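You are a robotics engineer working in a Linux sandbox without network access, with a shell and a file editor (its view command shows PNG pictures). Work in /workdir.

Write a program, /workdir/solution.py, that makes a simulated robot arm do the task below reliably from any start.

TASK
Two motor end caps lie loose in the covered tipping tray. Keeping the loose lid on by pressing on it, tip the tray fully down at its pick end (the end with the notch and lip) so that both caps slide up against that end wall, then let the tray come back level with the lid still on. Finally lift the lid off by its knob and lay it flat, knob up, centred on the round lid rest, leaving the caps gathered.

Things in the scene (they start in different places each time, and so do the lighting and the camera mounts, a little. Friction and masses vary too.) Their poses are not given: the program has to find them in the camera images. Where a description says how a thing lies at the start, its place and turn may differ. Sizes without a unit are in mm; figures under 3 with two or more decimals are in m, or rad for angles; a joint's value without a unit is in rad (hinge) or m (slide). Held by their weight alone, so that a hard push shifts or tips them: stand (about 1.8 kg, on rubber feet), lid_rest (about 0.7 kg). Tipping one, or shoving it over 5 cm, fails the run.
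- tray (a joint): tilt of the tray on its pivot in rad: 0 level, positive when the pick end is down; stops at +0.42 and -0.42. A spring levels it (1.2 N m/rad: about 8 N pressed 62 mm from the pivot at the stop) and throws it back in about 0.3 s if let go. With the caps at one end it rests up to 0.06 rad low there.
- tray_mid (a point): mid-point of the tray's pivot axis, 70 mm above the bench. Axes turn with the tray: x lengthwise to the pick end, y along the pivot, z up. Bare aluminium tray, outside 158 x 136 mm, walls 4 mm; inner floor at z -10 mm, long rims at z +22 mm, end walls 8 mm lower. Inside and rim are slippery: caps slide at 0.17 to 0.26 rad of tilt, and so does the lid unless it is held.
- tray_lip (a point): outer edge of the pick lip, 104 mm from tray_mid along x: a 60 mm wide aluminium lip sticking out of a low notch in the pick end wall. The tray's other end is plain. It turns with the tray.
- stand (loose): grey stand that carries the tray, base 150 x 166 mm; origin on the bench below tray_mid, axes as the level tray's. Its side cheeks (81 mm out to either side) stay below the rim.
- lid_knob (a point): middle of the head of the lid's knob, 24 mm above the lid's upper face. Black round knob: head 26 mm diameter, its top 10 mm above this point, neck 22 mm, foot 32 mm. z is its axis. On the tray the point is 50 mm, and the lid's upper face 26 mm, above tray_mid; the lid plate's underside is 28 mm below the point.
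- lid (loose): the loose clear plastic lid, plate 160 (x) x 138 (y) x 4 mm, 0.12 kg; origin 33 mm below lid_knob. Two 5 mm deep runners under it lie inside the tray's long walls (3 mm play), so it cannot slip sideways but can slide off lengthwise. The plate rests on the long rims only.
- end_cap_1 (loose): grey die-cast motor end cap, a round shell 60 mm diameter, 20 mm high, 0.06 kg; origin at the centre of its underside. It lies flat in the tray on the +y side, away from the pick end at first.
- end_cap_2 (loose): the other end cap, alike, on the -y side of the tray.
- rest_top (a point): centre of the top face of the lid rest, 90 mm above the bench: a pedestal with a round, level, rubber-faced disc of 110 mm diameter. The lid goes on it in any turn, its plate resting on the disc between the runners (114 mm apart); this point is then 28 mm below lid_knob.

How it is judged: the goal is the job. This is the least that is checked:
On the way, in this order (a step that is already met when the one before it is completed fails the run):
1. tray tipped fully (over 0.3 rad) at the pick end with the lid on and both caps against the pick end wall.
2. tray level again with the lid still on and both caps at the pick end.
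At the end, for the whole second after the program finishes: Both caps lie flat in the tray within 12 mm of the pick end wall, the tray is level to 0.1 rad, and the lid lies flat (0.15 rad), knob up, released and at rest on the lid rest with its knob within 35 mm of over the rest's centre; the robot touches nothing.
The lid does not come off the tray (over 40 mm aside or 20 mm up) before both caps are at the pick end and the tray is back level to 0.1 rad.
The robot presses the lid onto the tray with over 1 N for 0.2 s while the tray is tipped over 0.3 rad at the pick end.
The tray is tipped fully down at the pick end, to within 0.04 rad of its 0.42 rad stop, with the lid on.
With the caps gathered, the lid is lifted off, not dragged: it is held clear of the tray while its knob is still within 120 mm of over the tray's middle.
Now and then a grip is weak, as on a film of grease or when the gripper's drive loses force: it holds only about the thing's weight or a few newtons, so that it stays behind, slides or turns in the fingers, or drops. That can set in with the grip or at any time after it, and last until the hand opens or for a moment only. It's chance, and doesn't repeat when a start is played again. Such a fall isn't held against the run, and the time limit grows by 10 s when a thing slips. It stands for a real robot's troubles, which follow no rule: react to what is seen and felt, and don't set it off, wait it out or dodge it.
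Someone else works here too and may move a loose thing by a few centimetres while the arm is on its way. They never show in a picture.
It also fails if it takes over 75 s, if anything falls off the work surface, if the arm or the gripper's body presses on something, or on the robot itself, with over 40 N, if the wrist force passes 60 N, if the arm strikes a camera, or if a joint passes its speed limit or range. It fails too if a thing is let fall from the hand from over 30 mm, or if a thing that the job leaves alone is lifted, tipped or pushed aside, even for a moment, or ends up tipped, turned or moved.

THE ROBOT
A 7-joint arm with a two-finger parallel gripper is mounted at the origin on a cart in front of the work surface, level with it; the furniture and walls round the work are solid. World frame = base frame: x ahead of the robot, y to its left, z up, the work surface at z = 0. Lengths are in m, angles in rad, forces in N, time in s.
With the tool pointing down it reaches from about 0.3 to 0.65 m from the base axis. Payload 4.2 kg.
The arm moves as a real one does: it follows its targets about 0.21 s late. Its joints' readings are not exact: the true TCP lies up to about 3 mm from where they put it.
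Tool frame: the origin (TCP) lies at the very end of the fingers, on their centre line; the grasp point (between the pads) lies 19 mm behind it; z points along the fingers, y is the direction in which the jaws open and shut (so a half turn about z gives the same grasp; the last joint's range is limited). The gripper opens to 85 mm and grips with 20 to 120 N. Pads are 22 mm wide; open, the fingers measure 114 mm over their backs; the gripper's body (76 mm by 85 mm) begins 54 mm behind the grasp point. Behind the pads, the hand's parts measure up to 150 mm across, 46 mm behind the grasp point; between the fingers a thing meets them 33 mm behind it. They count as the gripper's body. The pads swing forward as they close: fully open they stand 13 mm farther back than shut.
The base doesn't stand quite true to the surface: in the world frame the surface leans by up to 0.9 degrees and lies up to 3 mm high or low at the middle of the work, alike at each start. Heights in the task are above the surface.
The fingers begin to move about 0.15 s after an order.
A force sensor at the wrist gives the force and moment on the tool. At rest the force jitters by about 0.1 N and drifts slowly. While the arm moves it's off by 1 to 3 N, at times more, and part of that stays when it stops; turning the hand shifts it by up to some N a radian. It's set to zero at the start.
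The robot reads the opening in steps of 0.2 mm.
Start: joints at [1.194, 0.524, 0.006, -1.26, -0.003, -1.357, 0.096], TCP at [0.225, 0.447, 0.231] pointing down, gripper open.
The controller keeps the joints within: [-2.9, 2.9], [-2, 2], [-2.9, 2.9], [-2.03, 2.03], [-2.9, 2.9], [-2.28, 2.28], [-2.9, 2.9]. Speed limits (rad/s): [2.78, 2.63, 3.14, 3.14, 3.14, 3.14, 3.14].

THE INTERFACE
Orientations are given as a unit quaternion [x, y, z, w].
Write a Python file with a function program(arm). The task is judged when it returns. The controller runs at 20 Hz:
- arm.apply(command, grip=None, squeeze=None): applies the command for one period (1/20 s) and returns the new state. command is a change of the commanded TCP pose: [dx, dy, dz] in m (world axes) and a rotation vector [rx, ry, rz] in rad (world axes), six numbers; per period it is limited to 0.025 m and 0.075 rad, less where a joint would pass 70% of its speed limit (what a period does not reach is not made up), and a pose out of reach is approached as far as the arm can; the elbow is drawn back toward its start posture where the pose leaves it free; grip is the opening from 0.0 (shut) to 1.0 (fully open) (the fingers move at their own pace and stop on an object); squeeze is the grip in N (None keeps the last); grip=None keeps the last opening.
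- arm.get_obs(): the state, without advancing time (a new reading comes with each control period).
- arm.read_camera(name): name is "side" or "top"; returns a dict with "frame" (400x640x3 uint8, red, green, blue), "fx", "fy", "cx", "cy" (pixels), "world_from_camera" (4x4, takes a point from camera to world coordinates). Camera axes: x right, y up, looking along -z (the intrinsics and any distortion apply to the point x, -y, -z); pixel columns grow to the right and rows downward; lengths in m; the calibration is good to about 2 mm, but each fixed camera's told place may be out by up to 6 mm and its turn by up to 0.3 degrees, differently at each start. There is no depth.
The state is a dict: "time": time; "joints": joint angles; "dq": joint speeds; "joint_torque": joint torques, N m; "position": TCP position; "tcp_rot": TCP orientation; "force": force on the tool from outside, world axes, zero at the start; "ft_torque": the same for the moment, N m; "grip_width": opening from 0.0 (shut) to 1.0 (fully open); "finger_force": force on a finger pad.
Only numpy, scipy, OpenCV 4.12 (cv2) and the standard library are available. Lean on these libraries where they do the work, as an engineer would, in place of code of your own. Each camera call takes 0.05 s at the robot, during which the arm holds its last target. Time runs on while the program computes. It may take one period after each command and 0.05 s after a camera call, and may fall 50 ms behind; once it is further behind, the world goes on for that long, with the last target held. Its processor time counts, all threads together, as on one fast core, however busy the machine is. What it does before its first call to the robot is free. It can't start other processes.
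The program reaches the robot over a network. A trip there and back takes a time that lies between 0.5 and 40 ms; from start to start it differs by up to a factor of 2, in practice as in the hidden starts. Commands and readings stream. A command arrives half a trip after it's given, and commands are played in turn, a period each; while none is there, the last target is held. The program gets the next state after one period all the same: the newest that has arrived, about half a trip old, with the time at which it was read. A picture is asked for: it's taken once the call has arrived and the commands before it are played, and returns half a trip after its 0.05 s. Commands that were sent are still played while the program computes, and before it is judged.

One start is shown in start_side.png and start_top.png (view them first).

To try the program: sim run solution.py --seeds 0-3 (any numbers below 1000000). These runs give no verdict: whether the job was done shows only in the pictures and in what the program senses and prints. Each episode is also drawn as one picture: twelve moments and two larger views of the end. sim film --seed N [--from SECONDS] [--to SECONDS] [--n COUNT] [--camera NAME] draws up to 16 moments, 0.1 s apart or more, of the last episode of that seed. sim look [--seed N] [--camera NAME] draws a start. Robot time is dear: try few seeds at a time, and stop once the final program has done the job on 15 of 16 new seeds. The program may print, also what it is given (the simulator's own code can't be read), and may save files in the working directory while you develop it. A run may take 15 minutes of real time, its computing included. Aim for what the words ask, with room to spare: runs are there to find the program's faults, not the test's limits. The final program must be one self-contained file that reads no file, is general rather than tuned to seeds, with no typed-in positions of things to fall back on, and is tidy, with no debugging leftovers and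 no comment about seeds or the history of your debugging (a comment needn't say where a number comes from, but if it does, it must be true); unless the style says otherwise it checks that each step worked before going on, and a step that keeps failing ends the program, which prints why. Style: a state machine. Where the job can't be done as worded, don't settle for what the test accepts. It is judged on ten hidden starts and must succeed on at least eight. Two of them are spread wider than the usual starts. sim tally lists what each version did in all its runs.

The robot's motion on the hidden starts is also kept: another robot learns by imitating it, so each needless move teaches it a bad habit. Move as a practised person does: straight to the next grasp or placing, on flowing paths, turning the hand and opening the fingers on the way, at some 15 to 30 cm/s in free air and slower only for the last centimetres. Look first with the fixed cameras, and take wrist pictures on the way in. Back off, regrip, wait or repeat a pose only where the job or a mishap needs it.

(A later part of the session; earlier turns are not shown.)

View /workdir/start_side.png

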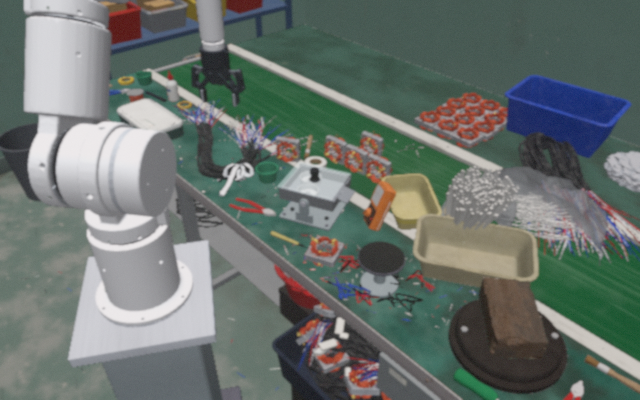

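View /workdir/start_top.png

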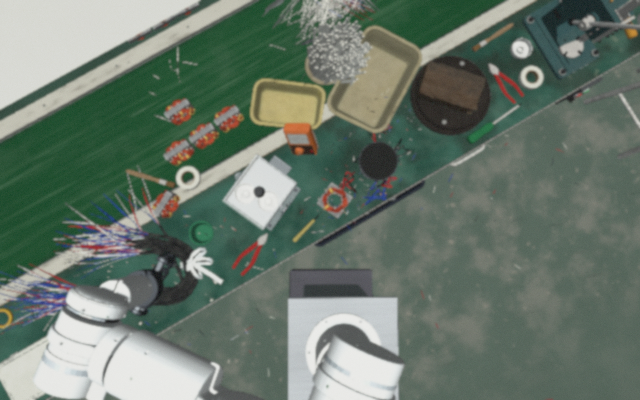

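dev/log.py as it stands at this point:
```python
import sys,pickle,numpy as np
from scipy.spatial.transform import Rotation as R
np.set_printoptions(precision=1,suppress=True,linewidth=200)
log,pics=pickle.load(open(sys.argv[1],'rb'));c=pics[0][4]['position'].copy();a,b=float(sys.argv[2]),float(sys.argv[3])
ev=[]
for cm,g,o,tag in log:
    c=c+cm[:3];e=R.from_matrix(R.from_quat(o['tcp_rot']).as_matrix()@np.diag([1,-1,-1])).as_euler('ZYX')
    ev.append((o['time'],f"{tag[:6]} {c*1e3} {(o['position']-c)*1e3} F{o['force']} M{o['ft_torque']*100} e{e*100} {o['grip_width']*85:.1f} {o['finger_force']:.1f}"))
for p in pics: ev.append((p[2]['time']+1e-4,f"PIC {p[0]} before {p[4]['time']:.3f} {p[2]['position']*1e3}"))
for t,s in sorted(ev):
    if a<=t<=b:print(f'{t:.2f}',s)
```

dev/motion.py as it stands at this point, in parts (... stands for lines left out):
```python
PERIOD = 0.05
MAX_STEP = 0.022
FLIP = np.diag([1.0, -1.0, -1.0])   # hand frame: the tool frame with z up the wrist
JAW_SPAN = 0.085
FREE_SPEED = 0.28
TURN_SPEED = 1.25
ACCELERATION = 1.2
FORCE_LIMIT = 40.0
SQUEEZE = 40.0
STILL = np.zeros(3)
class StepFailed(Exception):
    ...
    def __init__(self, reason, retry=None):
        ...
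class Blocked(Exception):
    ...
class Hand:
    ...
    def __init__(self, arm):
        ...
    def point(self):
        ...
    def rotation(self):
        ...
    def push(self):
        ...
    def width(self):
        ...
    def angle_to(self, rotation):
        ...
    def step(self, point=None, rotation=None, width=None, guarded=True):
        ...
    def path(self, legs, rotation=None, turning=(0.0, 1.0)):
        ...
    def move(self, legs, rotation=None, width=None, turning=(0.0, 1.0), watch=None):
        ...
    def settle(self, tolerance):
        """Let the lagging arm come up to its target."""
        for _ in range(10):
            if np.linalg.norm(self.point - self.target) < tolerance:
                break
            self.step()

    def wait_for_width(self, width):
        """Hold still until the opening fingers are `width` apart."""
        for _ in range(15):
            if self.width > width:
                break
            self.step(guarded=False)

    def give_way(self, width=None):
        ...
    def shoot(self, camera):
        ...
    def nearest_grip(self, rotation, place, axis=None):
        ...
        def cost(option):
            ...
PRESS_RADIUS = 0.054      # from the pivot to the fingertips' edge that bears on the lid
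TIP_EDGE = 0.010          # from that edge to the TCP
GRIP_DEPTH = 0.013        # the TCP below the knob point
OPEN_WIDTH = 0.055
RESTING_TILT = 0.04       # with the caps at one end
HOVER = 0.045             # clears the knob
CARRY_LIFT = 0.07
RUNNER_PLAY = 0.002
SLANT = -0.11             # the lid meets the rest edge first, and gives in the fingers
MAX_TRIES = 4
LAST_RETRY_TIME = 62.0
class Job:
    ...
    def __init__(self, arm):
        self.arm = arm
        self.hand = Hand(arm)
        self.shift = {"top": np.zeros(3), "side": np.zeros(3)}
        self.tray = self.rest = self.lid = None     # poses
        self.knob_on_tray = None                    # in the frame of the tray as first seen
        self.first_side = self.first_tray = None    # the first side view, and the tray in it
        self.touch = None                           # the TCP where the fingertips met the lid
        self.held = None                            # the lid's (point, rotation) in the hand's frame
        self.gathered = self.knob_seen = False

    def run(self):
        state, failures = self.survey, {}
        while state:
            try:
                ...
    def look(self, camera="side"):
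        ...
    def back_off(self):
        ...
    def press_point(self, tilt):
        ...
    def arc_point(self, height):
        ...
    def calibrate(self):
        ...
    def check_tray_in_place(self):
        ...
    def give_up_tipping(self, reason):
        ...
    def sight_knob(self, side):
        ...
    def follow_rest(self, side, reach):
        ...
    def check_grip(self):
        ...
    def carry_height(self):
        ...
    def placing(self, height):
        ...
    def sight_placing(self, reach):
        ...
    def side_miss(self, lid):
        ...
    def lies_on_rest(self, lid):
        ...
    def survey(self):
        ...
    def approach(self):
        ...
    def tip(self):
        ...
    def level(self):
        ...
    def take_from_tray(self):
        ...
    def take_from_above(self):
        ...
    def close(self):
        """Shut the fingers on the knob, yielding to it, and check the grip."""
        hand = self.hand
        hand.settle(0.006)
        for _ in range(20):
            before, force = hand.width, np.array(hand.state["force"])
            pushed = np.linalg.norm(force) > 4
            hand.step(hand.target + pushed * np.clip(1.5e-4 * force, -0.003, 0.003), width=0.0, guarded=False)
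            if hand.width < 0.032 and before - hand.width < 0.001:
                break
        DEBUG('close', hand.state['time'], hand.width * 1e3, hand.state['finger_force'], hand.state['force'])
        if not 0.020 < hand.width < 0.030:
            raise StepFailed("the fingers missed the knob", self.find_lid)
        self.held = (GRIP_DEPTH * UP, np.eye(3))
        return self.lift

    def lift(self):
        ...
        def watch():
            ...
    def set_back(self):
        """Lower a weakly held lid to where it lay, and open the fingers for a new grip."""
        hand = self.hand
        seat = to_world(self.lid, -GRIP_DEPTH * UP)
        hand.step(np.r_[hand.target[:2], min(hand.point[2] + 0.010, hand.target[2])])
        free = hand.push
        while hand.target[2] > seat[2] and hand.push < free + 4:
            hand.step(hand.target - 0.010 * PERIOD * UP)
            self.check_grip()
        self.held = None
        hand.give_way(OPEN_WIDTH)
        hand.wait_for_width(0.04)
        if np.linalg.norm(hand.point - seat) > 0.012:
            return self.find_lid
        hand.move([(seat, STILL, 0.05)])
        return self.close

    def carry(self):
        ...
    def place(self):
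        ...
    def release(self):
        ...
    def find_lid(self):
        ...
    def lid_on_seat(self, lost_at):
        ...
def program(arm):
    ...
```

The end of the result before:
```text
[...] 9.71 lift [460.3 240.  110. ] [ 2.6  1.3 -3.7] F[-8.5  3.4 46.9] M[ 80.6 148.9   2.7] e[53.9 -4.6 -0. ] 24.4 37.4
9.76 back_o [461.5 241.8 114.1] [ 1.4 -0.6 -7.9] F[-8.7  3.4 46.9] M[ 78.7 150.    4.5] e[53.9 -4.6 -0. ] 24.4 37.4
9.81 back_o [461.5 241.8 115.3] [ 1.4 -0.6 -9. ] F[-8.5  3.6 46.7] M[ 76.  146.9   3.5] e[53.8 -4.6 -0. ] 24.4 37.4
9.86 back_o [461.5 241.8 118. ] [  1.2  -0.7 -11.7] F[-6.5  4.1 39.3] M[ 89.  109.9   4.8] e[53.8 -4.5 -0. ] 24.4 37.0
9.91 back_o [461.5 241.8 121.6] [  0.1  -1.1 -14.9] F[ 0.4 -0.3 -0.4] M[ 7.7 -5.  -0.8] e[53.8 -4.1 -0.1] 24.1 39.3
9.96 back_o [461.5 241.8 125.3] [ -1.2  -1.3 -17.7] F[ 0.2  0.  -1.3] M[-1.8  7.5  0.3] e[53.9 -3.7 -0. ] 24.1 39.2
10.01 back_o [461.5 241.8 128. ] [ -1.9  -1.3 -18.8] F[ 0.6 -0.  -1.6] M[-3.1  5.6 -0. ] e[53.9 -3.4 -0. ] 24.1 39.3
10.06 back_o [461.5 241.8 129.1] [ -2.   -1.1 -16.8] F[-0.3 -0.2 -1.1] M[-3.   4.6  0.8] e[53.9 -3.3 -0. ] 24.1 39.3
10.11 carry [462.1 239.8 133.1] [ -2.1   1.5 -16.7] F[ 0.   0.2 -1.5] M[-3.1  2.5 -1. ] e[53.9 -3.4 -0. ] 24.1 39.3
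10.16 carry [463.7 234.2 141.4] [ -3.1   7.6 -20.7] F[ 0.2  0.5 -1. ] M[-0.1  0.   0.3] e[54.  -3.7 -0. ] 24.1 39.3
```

```bash
cd /workdir; python3 - <<'E'
s=open('dev/motion.py').read()
s=s.replace('''        for _ in range(10):
            if np.linalg.norm(self.point - self.target) < tolerance:
                break
            self.step()
''','''        for _ in range(15):
            if (np.abs(self.point - self.target) < tolerance).all():
                break
            self.step()
''')
s=s.replace('''        """Let the lagging arm come up to its target."""''','''        """Let the lagging arm come up to its target, to within a tolerance on each axis."""''')
s=s.replace('''        hand.settle(0.006)
        for _ in range(20):
            before, force = hand.width, np.array(hand.state["force"])
            pushed = np.linalg.norm(force) > 4
            hand.step(hand.target + pushed * np.clip(1.5e-4 * force, -0.003, 0.003), width=0.0, guarded=False)
''','''        hand.settle([0.006, 0.006, 0.0025])
        seat = hand.target[2]
        for _ in range(20):
            before, force = hand.width, np.array(hand.state["force"])
            point = hand.target + (np.linalg.norm(force) > 4) * np.clip(1.5e-4 * force, -0.003, 0.003)
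            # The pads swing down onto the knob; a target that leads upward lets the joints yield.
            if before < OPEN_WIDTH - 0.002:
                point[2] = max(point[2], seat + 0.004)
            hand.step(point, width=0.0, guarded=False)
''')
s=s.replace('''        self.held = None
        hand.give_way(OPEN_WIDTH)
        hand.wait_for_width(0.04)
        if np''','''        self.held = None
        if hand.push > free + 4:
            hand.give_way(OPEN_WIDTH)
        else:
            hand.step(width=OPEN_WIDTH)
        hand.wait_for_width(OPEN_WIDTH - 0.002)
        if np''')
s=s.replace('''        if np.linalg.norm(hand.point - seat) > 0.012:
            return self.find_lid
        hand.move([(seat, STILL, 0.05)])''','''        if np.linalg.norm(hand.point - seat) > 0.012:
            return self.find_lid
        hand.move([(seat, STILL, 0.05)])''')
open('dev/motion.py','w').write(s)
E
cat > dev/hook_wk.py <<'E'

_ap=Rec.apply;_W={'n':0}
def apply(s,c,grip=None,squeeze=None):
    o=_ap(s,c,grip,squeeze)
    if s.log[-1][3]=='lift':
        _W['n']+=1
        if _W['n']==5: o=dict(o,finger_force=8.)
    return o
Rec.apply=apply
E
mv data/r_* data/old/; cat dev/vision.py dev/motion.py dev/rec.py dev/hook_wk.py > dev/x.py; sim run dev/x.py --seeds 16-18
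```

```text
seed 16: ran (17.11 s)
  peaks (forces smoothed over 0.04 s; joint_speed as a share of its limit): {'wrist_N': 21.5, 'joint_speed': 0.46}; upsets: ['lid_rest was moved 20 mm at 12.1 s']
  printed:
    survey [ 419.8  272.7   70.  5341.9  -20.     0. ] 0.89 [ 559.8 -174.4   90.     0.     0.     0. ] [ 0.9 -0.6 50. ]
    track 0.86
    approach 1.98 [ 0. -0. -0.  0.  0.  0.]
    track 0.79
    approach 2.41 [ 0. -0. -0.  0.  0.  0.]
    stop 5.11 level 97.07 touch 97.11 travel 25.35 29.97 15.65
    calib [-0.1  1.4 -2.7] 1.0 [-0.2 -1.4] -4.15 0.04
    level 6.42 0.05 0.8 stray [-2.6 -0.6  0. ] caps 1.02 30.83 100.29
    knob [-3.1  7.   0. ] 0.58
    knob [-2.1 -1.8  0. ] 0.65
    close 7.51 24.14 39.06 [8.7 6.  2. ]
    lift: the grip went weak; going on with set_back
    close 10.51 24.14 39.06 [7.6 5.7 1.6]
    sight 12.83 True [19.3 -5.7] [  1.3  -0.9   0.   -8.4 -11.4   0. ]
    sight 13.47 True [-0.5 -0.5] [ 0.8  2.2 -0.  13.9  9.5  0. ]
    contact 14.82 [0.8 3.4 5.4] 110.5 [-1.3 -1.2 -1.4 -1.1 -0.8 -0.3  0.4  1.2]
    final (array([   3.9,    6. ,   28. , 1137. ,   17. ,    0. ]), np.float64(1.0062500569739872))
    Done: the tray was tipped to its stop and the lid lies on its rest.
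    /workdir/data/r_21744956_3297.pkl
seed 17: ran (16.19 s)
  peaks (forces smoothed over 0.04 s; joint_speed as a share of its limit): {'wrist_N': 19.96, 'joint_speed': 0.48}
  printed:
    survey [ 436.4  238.2   70.  5466.8  -20.     0. ] 0.92 [ 528.3 -162.1   90.     0.     0.     0. ] [ 1.2 -1.3 50. ]
    track 0.88
    approach 2.1 [-0.  0. -0.  0.  0.  0.]
    track 0.84
    approach 2.52 [-0.  0. -0.  0.  0.  0.]
    stop 4.37 level 97.07 touch 96.51 travel 25.35 24.74 14.28
    calib [ 2.7 -3.9 -1.7] 1.0 [ 3.8 -3.6] 0.35 -0.56
    level 5.66 0.07 0.7 stray [-3.  -1.7  0. ] caps 1.1 34.91 100.99
    knob [-1.9  5.1 -0. ] 0.62
    knob [-0.7 -3.2 -0. ] 0.56
    close 6.67 24.14 39.14 [-0.2 -0.6  0.7]
    lift: the grip went weak; going on with set_back
    close 10.18 24.14 39.22 [-1.  -0.5 -1.1]
    sight 12.24 True [-0.  -0.9] [-0.9 -0.3 -0.   4.1 60.8  0. ]
    sight 12.67 True [-0.8 -1.1] [-0.8  0.4  0.  -0.6  2.8  0. ]
    contact 13.97 [1.  2.1 7.9] 113.07 [0.9 0.8 0.7 0.4 0.6 0.8 1.2 1.9]
    final (array([   4.6,    7.7,   28. , 1164.3,   20.2,    0. ]), np.float64(1.2218382122525036))
    Done: the tray was tipped to its stop and the lid lies on its rest.
    /workdir/data/r_21744060_3300.pkl
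seed 18: ran (16.2 s)
  peaks (forces smoothed over 0.04 s; joint_speed as a share of its limit): {'wrist_N': 24.3, 'joint_speed': 0.37}; upsets: ['lid_rest was moved 35 mm at 11.4 s']
  printed:
    survey [ 462.1  248.5   70.  3690.2  -20.     0. ] 0.93 [ 571.3 -121.8   90.     0.     0.     0. ] [ 3.1  1.7 49.9]
    track 0.88
    approach 1.8 [-0.  0. -0.  0.  0.  0.]
    track 0.78
    approach 2.23 [-0.  0. -0.  0.  0.  0.]
    stop 4.42 level 97.07 touch 96.12 travel 25.35 26.69 13.4
    calib [-0.5 -5.1 -3.4] 1.0 [ 0.4 -6.4] -2.16 -0.95
    level 5.62 0.05 0.77 stray [-1.7 -0.3  0. ] caps 0.78 40.39 100.05
    knob [-2.4 -6.6  0. ] 0.56
    knob [-2.   1.5  0. ] 0.65
    close 6.68 24.14 39.23 [ 0.2 -0.3 -1. ]
    lift: the grip went weak; going on with set_back
    close 9.78 24.14 38.44 [-2.5  0.6 14.4]
    sight 11.76 True [29.  13.7] [-0.5 -0.5  0.   3.8 -2.6  0. ]
    sight 12.47 True [-0.1 -0.6] [ -0.6  -3.4  -0.    2.2 -32.8   0. ]
    contact 13.97 [-0.5 -1.4  6.3] 111.21 [-0.9 -1.  -1.2 -1.1 -1.2 -0.7  0.   0.7]
    final (array([   1.4,    2.2,   28. , 1119.4,    8.6,    0. ]), np.float64(0.2939404416627014))
    Done: the tray was tipped to its stop and the lid lies on its rest.
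    /workdir/data/r_21748375_3299.pkl
seed 16 drawn, picture: /workdir/pics/film_51_16.png
seed 17 drawn, picture: /workdir/pics/film_51_17.png
seed 18 drawn, picture: /workdir/pics/film_51_18.png
3 run
```

View /workdir/pics/film_51_17.png

```bash
cd /workdir; python3 dev/log.py data/r_21744060_3300.pkl 12 16.3 | cut -c1-150; python3 dev/log.py data/r_21744956_3297.pkl 2.3 5.3 | cut -c1-150
```

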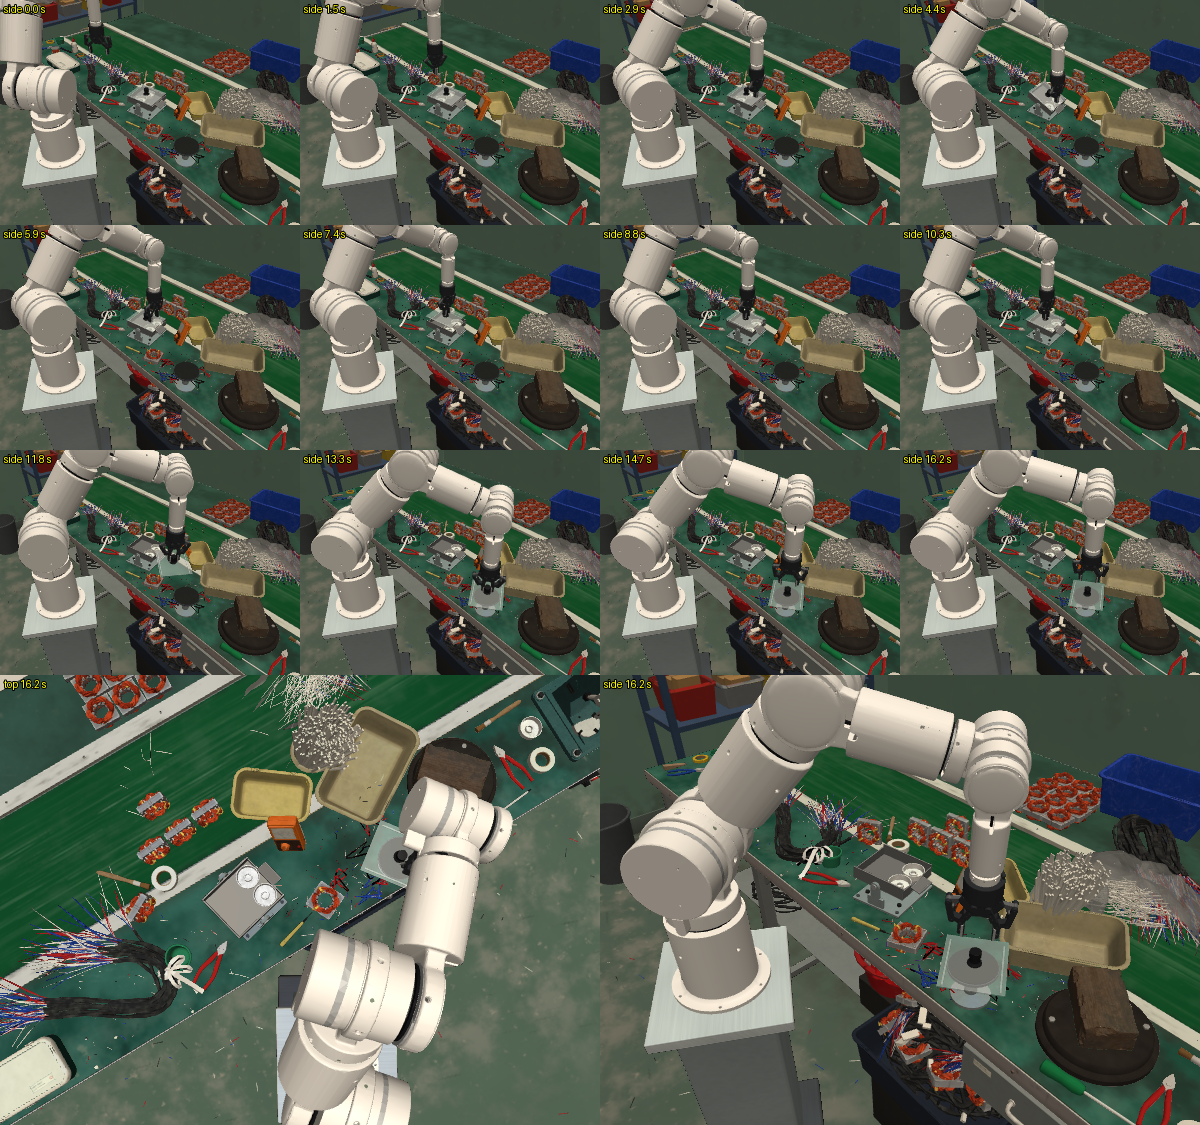

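```text
12.03 carry [ 526.9 -145.2  156.7] [-9.5 56.5 25. ] F[-0.2 -0.8  1. ] M[-8.   2.6 -0.4] e[129.7 -10.4  -1.7] 24.1 39.4
12.07 carry [ 529.3 -155.2  148.2] [-9.1 53.1 32.6] F[ 1.3 -2.2  0.7] M[-15.2   2.9   1.9] e[126.5 -10.3  -1.8] 24.1 39.4
12.12 carry [ 531.  -162.2  141.1] [-7.8 47.3 36.9] F[ 2.8 -1.5  0.5] M[-15.   -1.7  -0.2] e[123.9 -10.4  -1.9] 24.1 39.4
12.18 carry [ 531.6 -164.8  137.1] [-6.2 38.6 36. ] F[ 0.5 -1.1 -0.1] M[-14.7  -1.4  -1.1] e[121.8 -10.6  -1.7] 24.1 39.4
12.24 PIC side before 12.175 [ 526.5 -138.6  164. ]
12.29 place [ 532.1 -166.2  133. ] [-4.7 20.1 23.6] F[ 0.7  0.5 -1.5] M[-19.9   0.   -1.4] e[118.3 -11.2  -0.2] 24.1 39.4
12.34 place [ 532.5 -166.   129.1] [-4.2 13.9 21. ] F[ 0.8 -1.1 -1. ] M[-19.5   3.4   1.2] e[117.6 -11.3   0. ] 24.1 39.4
12.39 place [ 532.7 -165.2  126. ] [-3.5  8.7 18.9] F[ 0.2 -1.5 -1.4] M[-19.7   2.1   1. ] e[117.3 -11.4   0.1] 24.1 39.4
12.44 place [ 532.7 -164.7  124.2] [-2.3  5.7 16.5] F[ 0.  -0.  -1.8] M[-12.9   4.2   0.8] e[117.4 -11.8   0.1] 24.1 39.4
12.49 place [ 532.7 -164.7  123.6] [-0.5  3.3 13.9] F[-0.7 -0.6 -0.9] M[-16.3   6.3   1.5] e[117.7 -12.5  -0.2] 24.1 39.4
12.54 place [ 532.7 -164.7  123. ] [ 1.8  1.9 12.1] F[ 0.3 -0.2 -0.3] M[-12.2  -2.3  -2.1] e[117.6 -13.7  -0.6] 24.1 39.4
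12.59 place [ 532.7 -164.7  122.4] [ 2.6  0.9 10.2] F[-0.1  0.2 -0.4] M[-12.   -1.5  -1.5] e[117.3 -15.   -0.7] 24.1 39.4
12.67 PIC side before 12.592 [ 534.1 -165.7  129.2]
12.72 place [ 532.7 -164.7  122. ] [ 0.7 -1.9  5.6] F[-0.1  0.1 -0.5] M[-19.2   7.4   1.6] e[116.3 -16.4  -0.4] 24.1 39.4
12.77 place [ 532.6 -164.6  121.5] [ 0.5 -1.9  4.8] F[ 0.1 -0.2 -0.5] M[-17.9   6.2   1.2] e[116.2 -16.7  -0.3] 24.1 39.4
12.82 place [ 532.6 -164.6  121.1] [ 0.6 -1.4  4.3] F[ 0.3 -0.1 -0.5] M[-16.    5.6   1.1] e[116.3 -16.9  -0.3] 24.1 39.4
12.87 place [ 532.6 -164.6  120.6] [ 0.8 -0.5  3.9] F[ 0.5  0.2 -0.8] M[-15.    6.1   1.3] e[116.3 -17.1  -0.2] 24.1 39.4
12.92 place [ 532.6 -164.6  120.2] [1.  0.7 3.5] F[ 0.2  0.1 -0.1] M[-13.4   4.3   0.9] e[116.4 -17.3  -0.2] 24.1 39.4
12.97 place [ 532.6 -164.6  119.7] [1.2 1.9 3.1] F[-0.2  0.5 -0.7] M[-14.3   4.2  -0. ] e[116.5 -17.5  -0.1] 24.1 39.4
13.02 place [ 532.6 -164.6  119.3] [1.4 2.9 2.7] F[ 0.6 -0.2 -0.4] M[-14.5   3.5   0.1] e[116.6 -17.7  -0. ] 24.1 39.4
13.07 place [ 532.6 -164.6  118.8] [1.2 3.  2.3] F[ 0.2 -0.1 -0.3] M[-14.    3.4   1. ] e[116.6 -17.7   0. ] 24.1 39.4
13.12 place [ 532.6 -164.6  118.4] [0.8 2.4 1.9] F[ 0.2 -0.2 -0.4] M[-13.1   6.3  -0.6] e[116.5 -17.6   0.1] 24.1 39.4
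13.17 place [ 532.6 -164.6  117.9] [0.5 1.9 1.6] F[ 0.  -0.2 -0.1] M[-14.8   2.9  -0.4] e[116.5 -17.5   0.2] 24.1 39.4
13.22 place [ 532.6 -164.6  117.5] [0.2 1.5 1.3] F[ 0.2 -0.2 -0.3] M[-14.6   4.5   1. ] e[116.4 -17.4   0.2] 24.1 39.4
13.27 place [ 532.6 -164.6  117. ] [-0.   1.2  1. ] F[ 0.  -0.1 -0.4] M[-16.7   3.6  -0.1] e[116.4 -17.3   0.3] 24.1 39.4
13.32 place [ 532.6 -164.6  116.6] [-0.2  1.   0.7] F[ 0.  -0.5 -0.4] M[-13.1   5.3  -1.8] e[116.3 -17.3   0.3] 24.1 39.4
13.37 place [ 532.6 -164.6  116.1] [-0.4  0.9  0.5] F[ 0.1 -0.2 -0.9] M[-15.3   5.3  -1.5] e[116.3 -17.3   0.4] 24.1 39.4
13.42 place [ 532.6 -164.6  115.7] [-0.5  0.8  0.2] F[-0.2 -0.2 -0.9] M[-14.2   3.5  -0.8] e[116.3 -17.2   0.4] 24.1 39.4
13.47 place [ 532.6 -164.6  115.2] [-0.6  0.8  0. ] F[-0.1 -0.4  0.3] M[-16.6   3.2   1.5] e[116.3 -17.2   0.5] 24.1 39.5
13.52 place [ 532.6 -164.6  114.8] [-0.7  0.8 -0.2] F[0.2 0.5 0.8] M[-17.6   1.9   0.2] e[116.3 -17.2   0.5] 24.1 39.5
13.57 place [ 532.6 -164.6  114.3] [-0.7  0.7 -0.3] F[-0.4  0.   1. ] M[-16.6   4.4  -2.3] e[116.3 -17.2   0.5] 24.1 39.6
13.62 place [ 532.6 -164.6  113.9] [-0.7  0.7 -0.1] F[-0.4 -0.   0.9] M[-13.9   8.1  -3. ] e[116.3 -17.2   0.5] 24.1 39.6
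13.67 place [ 532.6 -164.6  113.4] [-0.6  0.6  0.4] F[-0.7  0.1  0.8] M[-20.7  13.6  -0.2] e[116.3 -17.2   0.4] 24.1 39.6
13.72 place [ 532.6 -164.6  113. ] [-0.4  0.4  0.9] F[-0.6 -0.2  0.7] M[-19.3  14.    1.2] e[116.3 -17.2   0.3] 24.1 39.6
13.77 place [ 532.6 -164.6  112.5] [-0.2  0.3  1.5] F[-0.6  0.2  0.4] M[-19.   11.9   0.1] e[116.3 -17.2   0.2] 24.1 39.6
13.82 place [ 532.6 -164.6  112.1] [-0.   0.3  1.9] F[-0.5  0.1  0.6] M[-15.8  13.1  -1.3] e[116.3 -17.2   0.1] 24.1 39.6
13.87 place [ 532.6 -164.6  111.6] [0.1 0.3 2.2] F[-0.6 -0.   0.8] M[-15.3   9.5  -0.7] e[116.3 -17.2   0.1] 24.1 39.6
13.92 place [ 532.6 -164.6  111.2] [0.2 0.3 2.3] F[-0.4  0.2  1.2] M[-14.    7.7  -2.3] e[116.3 -17.2   0. ] 24.1 39.6
13.97 place [ 532.6 -164.6  110.7] [0.2 0.3 2.4] F[-0.2  0.2  1.9] M[-14.2   5.6  -2.3] e[116.3 -17.2   0. ] 24.1 39.6
14.02 releas [ 532.6 -164.6  119.1] [ 0.2  0.3 -6.4] F[-0.3  0.4  2.3] M[-14.5   6.6  -1.7] e[116.3 -17.2   0. ] 24.1 39.7
14.07 releas [ 532.6 -164.6  119.1] [ 0.2  0.3 -6.8] F[0.2 0.2 2. ] M[-18.   -0.8  -0.1] e[116.3 -17.2   0. ] 24.1 39.7
14.12 releas [ 532.6 -164.6  119.1] [ 0.4  0.1 -6.5] F[-0.7 -0.7  1.1] M[-28.9  21.8   1.1] e[116.3 -17.2   0. ] 24.1 39.6
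14.17 releas [ 532.6 -164.6  119.1] [ 0.9 -0.2 -5.4] F[-0.1  0.2 -0.1] M[-12.7   4.4  -0.3] e[116.3 -17.1  -0.2] 27.6 0.0
14.22 releas [ 532.6 -164.6  120.4] [ 1.6 -0.4 -5.1] F[0.4 0.1 0.6] M[-14.   -1.5  -2. ] e[116.3 -17.2  -0.4] 34.8 0.0
14.27 releas [ 532.6 -164.6  123.9] [ 1.  -0.2 -7.1] F[-0.3  0.3  0.9] M[-11.7   3.6   0.7] e[116.3 -17.2  -0.3] 42.3 0.0
14.32 releas [ 532.6 -164.6  129.1] [  0.4   0.1 -11.1] F[-0.1  0.1  0.2] M[-11.4   3.7   1.4] e[116.3 -17.2  -0.2] 49.8 0.0
14.37 releas [ 532.6 -164.6  135.6] [ -0.4   0.4 -16.4] F[0.3 0.5 0.5] M[-13.1   3.    0.1] e[116.3 -17.2   0. ] 54.7 0.0
14.42 releas [ 532.6 -164.6  142.8] [ -1.3   0.7 -21.9] F[-0.4  0.6 -0.2] M[-12.6   5.6   2.6] e[116.2 -17.1   0.3] 55.0 0.0
14.47 releas [ 532.6 -164.6  150.3] [ -1.6   0.9 -26.3] F[ 0.5  0.5 -0.6] M[-12.6   5.3   2. ] e[116.2 -17.1   0.4] 55.0 0.0
14.52 releas [ 532.6 -164.6  157.5] [ -1.3   0.8 -28.8] F[ 1.  -0.5 -0.9] M[-12.8   4.5   2.2] e[116.2 -17.1   0.5] 55.0 0.0
14.57 releas [ 532.6 -164.6  164. ] [ -0.8   0.7 -29.3] F[-0.4 -0.2 -0.3] M[-11.5   4.2   0.7] e[116.3 -17.2   0.4] 55.0 0.0
14.62 releas [ 532.6 -164.6  169.3] [ -0.4   0.5 -27.7] F[ 0.3  0.8 -0.2] M[-14.1   3.   -0.2] e[116.3 -17.2   0.3] 55.0 0.0
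14.67 releas [ 532.6 -164.6  172.8] [  0.1   0.4 -23.9] F[0.4 0.  1. ] M[-13.7   4.    1.1] e[116.3 -17.2   0.1] 55.0 0.0
14.72 releas [ 532.6 -164.6  174.1] [  0.5   0.2 -18.2] F[-0.8  0.9  1.1] M[-15.    4.7   3.7] e[116.3 -17.2  -0.1] 55.0 0.0
14.77 releas [ 532.6 -164.6  174.1] [  0.8   0.1 -11.8] F[-0.5 -0.5 -0. ] M[-9.5  5.   0. ] e[116.4 -17.2  -0.2] 55.0 0.0
14.82 releas [ 532.6 -164.6  174.1] [ 1.  -0.  -6.7] F[-0.2  0.3  0.6] M[-11.9   4.2   2.8] e[116.4 -17.2  -0.3] 55.0 0.0
14.88 PIC side before 14.817 [ 533.7 -164.7  171.7]
2.33 tip [456.8 221.9 107.1] [ 3.2  3.  25.1] F[0.8 1.3 1.2] M[ 3.   0.3 -0.6] e[220.1  -0.3  -1. ] 0.0 0.0
2.41 PIC side before 2.325 [458.9 223.5 121.6]
2.46 tip [456.8 221.9 105.1] [ 1.8 -0.4 11.1] F[-1.  -0.1 -0.4] M[0.3 0.1 0.1] e[219.9  -0.2  -0.1] 0.0 0.0
2.51 tip [456.8 221.9 103.1] [ 1.7 -2.2  8.9] F[ 0.2 -0.7 -0.5] M[-3.3 -1.3 -0.7] e[219.8  -0.    0.2] 0.0 0.0
2.56 tip [456.8 221.9 101.1] [ 1.7 -3.   8.3] F[-0.3  0.3 -0.4] M[-2.6  2.1 -0.3] e[219.7   0.1   0.3] 0.0 0.0
2.61 tip [456.8 221.9  99.1] [ 1.8 -2.8  8.6] F[-0.2 -0.2 -0.4] M[-1.7  1.  -1.5] e[219.8   0.2   0.2] 0.0 0.0
2.66 tip [457.1 221.4  97.1] [ 1.5 -1.5  9.3] F[ 0.1  0.1 -0.2] M[-0.1 -0.7 -0.4] e[220.    0.2   0.1] 0.0 0.0
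2.71 tip [457.7 220.6  95.1] [0.7 0.3 9.9] F[ 0.5  0.  -0.1] M[-0.7 -1.2 -0.7] e[220.    0.1  -0.1] 0.0 0.0
2.76 tip [458.2 219.9  93.1] [ 0.   1.6 10.4] F[-0.1  0.1 -0.3] M[-2.1 -0.7 -0.7] e[220.1   0.   -0.2] 0.0 0.0
2.81 tip [458.7 219.3  91.1] [-0.6  2.5 10.6] F[ 0.2  0.4 -0.7] M[0.3 0.2 0.2] e[220.1   0.   -0.2] 0.0 0.0
2.86 tip [459.1 218.7  89.1] [-1.   3.  10.5] F[-0.3  0.4 -0.6] M[ 0.4 -2.7 -0.4] e[220.2   0.   -0.2] 0.0 0.0
2.91 tip [459.5 218.2  87.1] [-1.2  3.1 10.3] F[ 1.2  0.7 -0.1] M[ 0.1 -0.1  2.9] e[220.2  -0.   -0.1] 0.0 0.0
2.96 tip [459.8 217.8  85.1] [-1.3  3.  10. ] F[0.6 0.5 1.4] M[ -2.8 -12.1   3.1] e[220.2  -0.   -0.1] 0.0 0.5
3.01 tip [460.1 217.3  83.1] [-1.3  2.9  9.9] F[ 0.9 -0.3  2.3] M[-14.2 -15.1  -0.3] e[220.2  -0.   -0.1] 0.0 1.2
3.06 tip [460.3 217.1  81.4] [-1.2  2.6  9.4] F[ 0.8 -0.9  3.2] M[-19.6 -20.3  -0.2] e[220.2  -0.   -0. ] 0.0 1.5
3.11 tip [460.4 216.9  80.1] [-1.   2.4  8.7] F[ 1.3 -1.   3.7] M[-26.3 -22.7   0.3] e[220.2  -0.   -0. ] 0.0 1.9
3.16 tip [460.6 216.7  79. ] [-0.8  2.1  7.8] F[ 1.7 -1.8  4.5] M[-30.8 -28.5  -3.3] e[220.2  -0.   -0. ] 0.0 2.2
3.21 tip [460.6 216.7  78.2] [-0.6  1.8  6.8] F[ 1.2 -2.1  5.1] M[-33.3 -35.2  -0.7] e[220.2  -0.   -0. ] 0.0 2.4
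3.26 tip [460.7 216.6  77.5] [-0.4  1.5  5.8] F[ 1.9 -1.4  4.9] M[-25.  -40.5  -1.4] e[220.2  -0.   -0. ] 0.0 2.6
3.31 tip [460.7 216.5  76.9] [-0.3  1.3  4.8] F[ 2.3 -0.6  4.8] M[-12.9 -40.9  -1.1] e[220.1  -0.1  -0. ] 0.0 2.6
3.36 tip [460.7 216.5  76.5] [-0.1  1.1  4. ] F[1.8 0.1 5.2] M[  4.6 -36.2  -0.6] e[220.1  -0.1  -0. ] 0.0 2.5
3.41 tip [460.8 216.5  76.2] [-0.1  0.9  3.3] F[1.2 0.4 5.3] M[ 12.  -23.9  -0.2] e[220.1  -0.1  -0. ] 0.0 2.4
3.46 tip [460.8 216.4  75.9] [-0.   0.6  2.8] F[0.8 0.4 4.9] M[ 12.5 -13.5   0.4] e[220.   -0.1   0. ] 0.0 2.4
3.51 tip [460.8 216.4  75.6] [0.1 0.2 2.4] F[0.4 0.3 4.8] M[12.  -5.4 -1.6] e[219.9  -0.1   0. ] -0.0 2.4
3.56 tip [460.8 216.4  75.3] [ 0.2 -0.2  2.2] F[0.5 0.5 5. ] M[ 8.1 -2.5  2.7] e[219.9  -0.1   0. ] -0.0 2.4
3.61 tip [460.8 216.4  75. ] [ 0.4 -0.6  2. ] F[0.4 0.1 4.9] M[ 5.9 -4.6  0.2] e[219.8  -0.1   0. ] -0.0 2.3
3.66 tip [460.9 216.3  74.7] [ 0.4 -0.8  2. ] F[0.7 0.1 5. ] M[  6.7 -10.7   0.3] e[219.8  -0.1   0. ] -0.0 2.4
3.71 tip [460.9 216.3  74.4] [ 0.4 -0.7  1.9] F[ 1.8 -1.   5.2] M[-15.  -32.6  -1. ] e[219.8  -0.1   0. ] -0.0 2.7
3.76 tip [460.9 216.3  74.1] [ 0.3 -0.7  1.9] F[ 3.1 -2.1  5.6] M[-32.2 -52.7  -1.3] e[219.9  -0.1   0. ] 0.0 2.9
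3.81 tip [460.9 216.3  73.8] [ 0.3 -0.7  1.8] F[ 3.4 -2.   5.6] M[-35.6 -60.   -0.9] e[219.9  -0.    0. ] 0.0 2.9
3.86 tip [460.9 216.3  73.5] [ 0.2 -0.8  1.8] F[ 3.2 -2.2  5.7] M[-32.3 -60.8  -0.5] e[219.9  -0.    0. ] 0.0 2.9
3.91 tip [460.9 216.3  73.2] [ 0.1 -0.8  1.7] F[ 3.2 -2.3  5.3] M[-32.2 -58.7  -0.2] e[219.9  -0.    0.1] 0.0 2.9
3.96 tip [460.9 216.3  72.9] [-0.  -0.8  1.7] F[ 2.3 -1.5  5.2] M[-22.8 -42.1  -0.6] e[219.9  -0.1   0.1] -0.0 2.7
4.01 tip [460.9 216.3  72.6] [-0.1 -0.8  1.6] F[ 2.9 -2.1  5.2] M[-33.3 -58.   -0.4] e[219.9  -0.1   0.1] -0.0 2.9
4.06 tip [460.9 216.2  72.3] [-0.3 -0.8  1.5] F[ 3.2 -2.   5. ] M[-34.2 -60.3  -1.2] e[219.9  -0.1   0.1] -0.0 2.9
4.11 tip [460.9 216.2  72. ] [-0.4 -0.8  1.5] F[ 3.2 -1.9  5.1] M[-35.1 -61.9  -2.9] e[220.   -0.1   0.2] -0.0 3.0
4.16 tip [460.9 216.2  71.7] [-0.4 -0.8  1.4] F[ 3.6 -2.2  5. ] M[-36.9 -63.7   0.1] e[220.   -0.1   0.2] -0.0 3.0
4.21 tip [461.  216.2  71.4] [-0.5 -0.8  1.4] F[ 3.7 -2.2  5.1] M[-33.5 -63.7  -2.6] e[220.   -0.1   0.2] -0.0 3.1
4.26 tip [461.  216.2  71.1] [-0.6 -0.8  1.4] F[ 3.4 -1.8  5.4] M[-35.  -65.7  -0.8] e[220.   -0.1   0.2] -0.0 3.1
4.31 tip [461.  216.2  70.8] [-0.6 -0.9  1.3] F[ 3.6 -1.8  5.5] M[-32.2 -64.3  -0.3] e[220.   -0.1   0.2] -0.0 3.1
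4.36 tip [461.  216.2  70.5] [-0.7 -0.9  1.3] F[ 3.6 -1.6  5.4] M[-32.6 -68.7  -1.5] e[220.   -0.1   0.2] -0.0 3.2
4.41 tip [461.  216.2  70.2] [-0.7 -0.9  1.3] F[ 3.3 -1.9  5.5] M[-29.2 -67.1  -1.8] e[220.   -0.1   0.2] -0.0 3.2
4.46 tip [461.  216.2  69.9] [-0.7 -1.   1.3] F[ 3.4 -1.7  5.7] M[-28.  -68.   -3.5] e[220.   -0.1   0.2] -0.0 3.2
4.51 tip [460.9 216.2  69.6] [-0.8 -1.   1.2] F[ 3.7 -1.9  5.7] M[-28.7 -68.3  -2.5] e[220.   -0.1   0.2] -0.0 3.3
4.56 tip [460.9 216.2  69.3] [-0.8 -1.   1.2] F[ 3.8 -1.9  5.8] M[-27.8 -70.   -2. ] e[220.   -0.1   0.2] -0.0 3.3
4.61 tip [460.9 216.2  69. ] [-0.8 -1.1  1.2] F[ 3.5 -2.3  5.6] M[-29.4 -68.6  -3.7] e[220.   -0.1   0.2] -0.0 3.3
4.66 tip [460.9 216.2  68.7] [-0.9 -1.1  1.2] F[ 3.3 -2.1  6. ] M[-28.7 -69.8  -1.9] e[220.   -0.1   0.3] -0.0 3.4
4.71 tip [460.9 216.2  68.4] [-0.9 -1.1  1.2] F[ 3.6 -2.1  6. ] M[-30.5 -71.2  -2.8] e[220.   -0.1   0.3] 0.0 3.4
4.76 tip [460.9 216.2  68.1] [-0.9 -1.1  1.2] F[ 3.6 -1.6  6. ] M[-30.  -71.6  -3. ] e[220.   -0.1   0.3] 0.0 3.5
4.81 tip [460.9 216.2  67.8] [-0.9 -1.2  1.1] F[ 4.1 -1.9  6.2] M[-28.9 -72.4  -2.4] e[220.   -0.1   0.3] 0.0 3.5
4.86 tip [460.9 216.2  67.5] [-1.  -1.2  1.1] F[ 4.2 -2.1  6.2] M[-29.4 -73.5  -1. ] e[220.   -0.1   0.3] 0.0 3.5
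4.91 tip [460.9 216.2  67.2] [-1.  -1.2  1.1] F[ 3.9 -2.1  6. ] M[-27.7 -73.9  -3.4] e[220.   -0.1   0.3] 0.0 3.6
4.96 tip [460.9 216.3  66.9] [-1.  -1.2  1.1] F[ 4.  -2.1  6.3] M[-27.4 -74.9  -2.9] e[220.   -0.1   0.3] 0.0 3.6
5.01 tip [460.9 216.3  66.6] [-1.  -1.3  1.1] F[ 3.8 -2.   6.1] M[-29.5 -76.2  -2.1] e[220.   -0.1   0.3] 0.0 3.6
5.06 tip [460.9 216.3  66.3] [-1.  -1.3  1.1] F[ 4.  -2.   8.7] M[-27.2 -76.8  -2.6] e[220.   -0.1   0.3] -0.0 4.9
5.11 tip [460.9 216.3  66. ] [-0.9 -1.3  1.2] F[ 3.4 -1.2 15.6] M[-10.5 -59.1  -3.6] e[220.   -0.1   0.3] -0.0 7.8
5.16 tip [460.9 216.3  73.1] [-0.9 -1.4 -6.2] F[ 3.3 -1.8 20.3] M[-20.5 -52.3  -1.9] e[220.   -0.    0.3] -0.0 9.9
5.24 PIC side before 5.158 [460.  214.7  66.9]
5.29 level [460.7 216.5  75.1] [-0.7 -1.8 -8.2] F[ 4.  -1.6 19.1] M[-19.8 -72.5  -3.6] e[220.    0.    0.3] -0.0 9.5
```

```bash
cd /workdir; cat > dev/t20.py <<'E'
import glob,pickle,sys
src=open('dev/vision.py').read()+open('dev/motion.py').read()
DEBUG=lambda *a,**k:None
exec(src)
np.set_printoptions(precision=2,suppress=True)
seen=set()
for f in sorted(glob.glob('data/old/r_*')+glob.glob('data/r_*')):
    try: log,pics=pickle.load(open(f,'rb'))
    except Exception as e: continue
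    top=[p for p in pics if p[0]=='top'][0][1]; side=[p for p in pics if p[0]=='side'][0][1]
    key=round(float(np.asarray(top['world_from_camera'])[0,3]),5)
    if key in seen: continue
    seen.add(key)
    T,S=View(top),View(side)
    tray,knob=find_tray(T)
    fs,sc=S.dark_shapes(KNOB_SHAPE,knob,12,150)[0]
    S.eye+=knob-fs
    fl=tray+np.pi*YAW
    print(tray[:4],'lip',round(lip_evidence(T,tray),2),round(lip_evidence(T,fl),2),'glint',round(cap_glint(S,tray),1),round(cap_glint(S,fl),1),round(sc,2), find_rest(T,S)[:2])
E
python3 dev/t20.py
```

View /workdir/start_top.png

```text
[0.39 0.3  0.07 2.43] lip 1.0 0.0 glint 37.9 21.9 0.85 [ 0.57 -0.17]
[0.48 0.28 0.07 4.95] lip 1.0 0.21 glint 27.2 1.9 0.85 [ 0.56 -0.02]
[0.46 0.25 0.07 3.68] lip 0.99 0.11 glint 25.4 26.9 0.91 [ 0.51 -0.14]
[0.41 0.27 0.07 5.16] lip 1.0 0.0 glint 36.1 8.2 0.89 [ 0.56 -0.17]
[0.43 0.29 0.07 1.8 ] lip 1.0 0.02 glint 35.8 2.5 0.93 [ 0.53 -0.15]
[0.45 0.23 0.07 5.51] lip 1.0 0.0 glint 27.6 31.5 0.94 [ 0.51 -0.12]
[0.47 0.29 0.07 4.58] lip 1.0 0.55 glint 27.8 4.6 0.83 [ 0.55 -0.13]
[0.41 0.29 0.07 1.73] lip 1.0 0.06 glint 31.7 0.9 0.91 [ 0.54 -0.05]
[0.46 0.25 0.07 4.11] lip 1.0 0.17 glint 32.1 9.7 0.95 [ 0.54 -0.06]
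[0.42 0.29 0.07 3.36] lip 0.99 0.07 glint 28.1 33.4 0.79 [ 0.58 -0.21]
[0.47 0.25 0.07 3.58] lip 1.0 0.1 glint 32.2 22.0 0.91 [ 0.5  -0.08]
[0.49 0.29 0.07 4.81] lip 0.8 0.56 glint 24.2 22.3 0.87 [ 0.57 -0.22]
[0.46 0.28 0.07 2.24] lip 1.0 0.24 glint 34.3 10.4 0.96 [ 0.58 -0.2 ]
[0.47 0.28 0.07 3.47] lip 0.97 0.64 glint 26.9 19.5 0.86 [ 0.53 -0.13]
[0.42 0.27 0.07 5.34] lip 1.0 0.02 glint 30.3 10.5 0.89 [ 0.56 -0.17]
[0.44 0.24 0.07 5.47] lip 1.0 0.03 glint 35.0 37.0 0.92 [ 0.53 -0.16]
[0.46 0.25 0.07 3.69] lip 1.0 0.1 glint 40.5 25.7 0.93 [ 0.57 -0.12]
```

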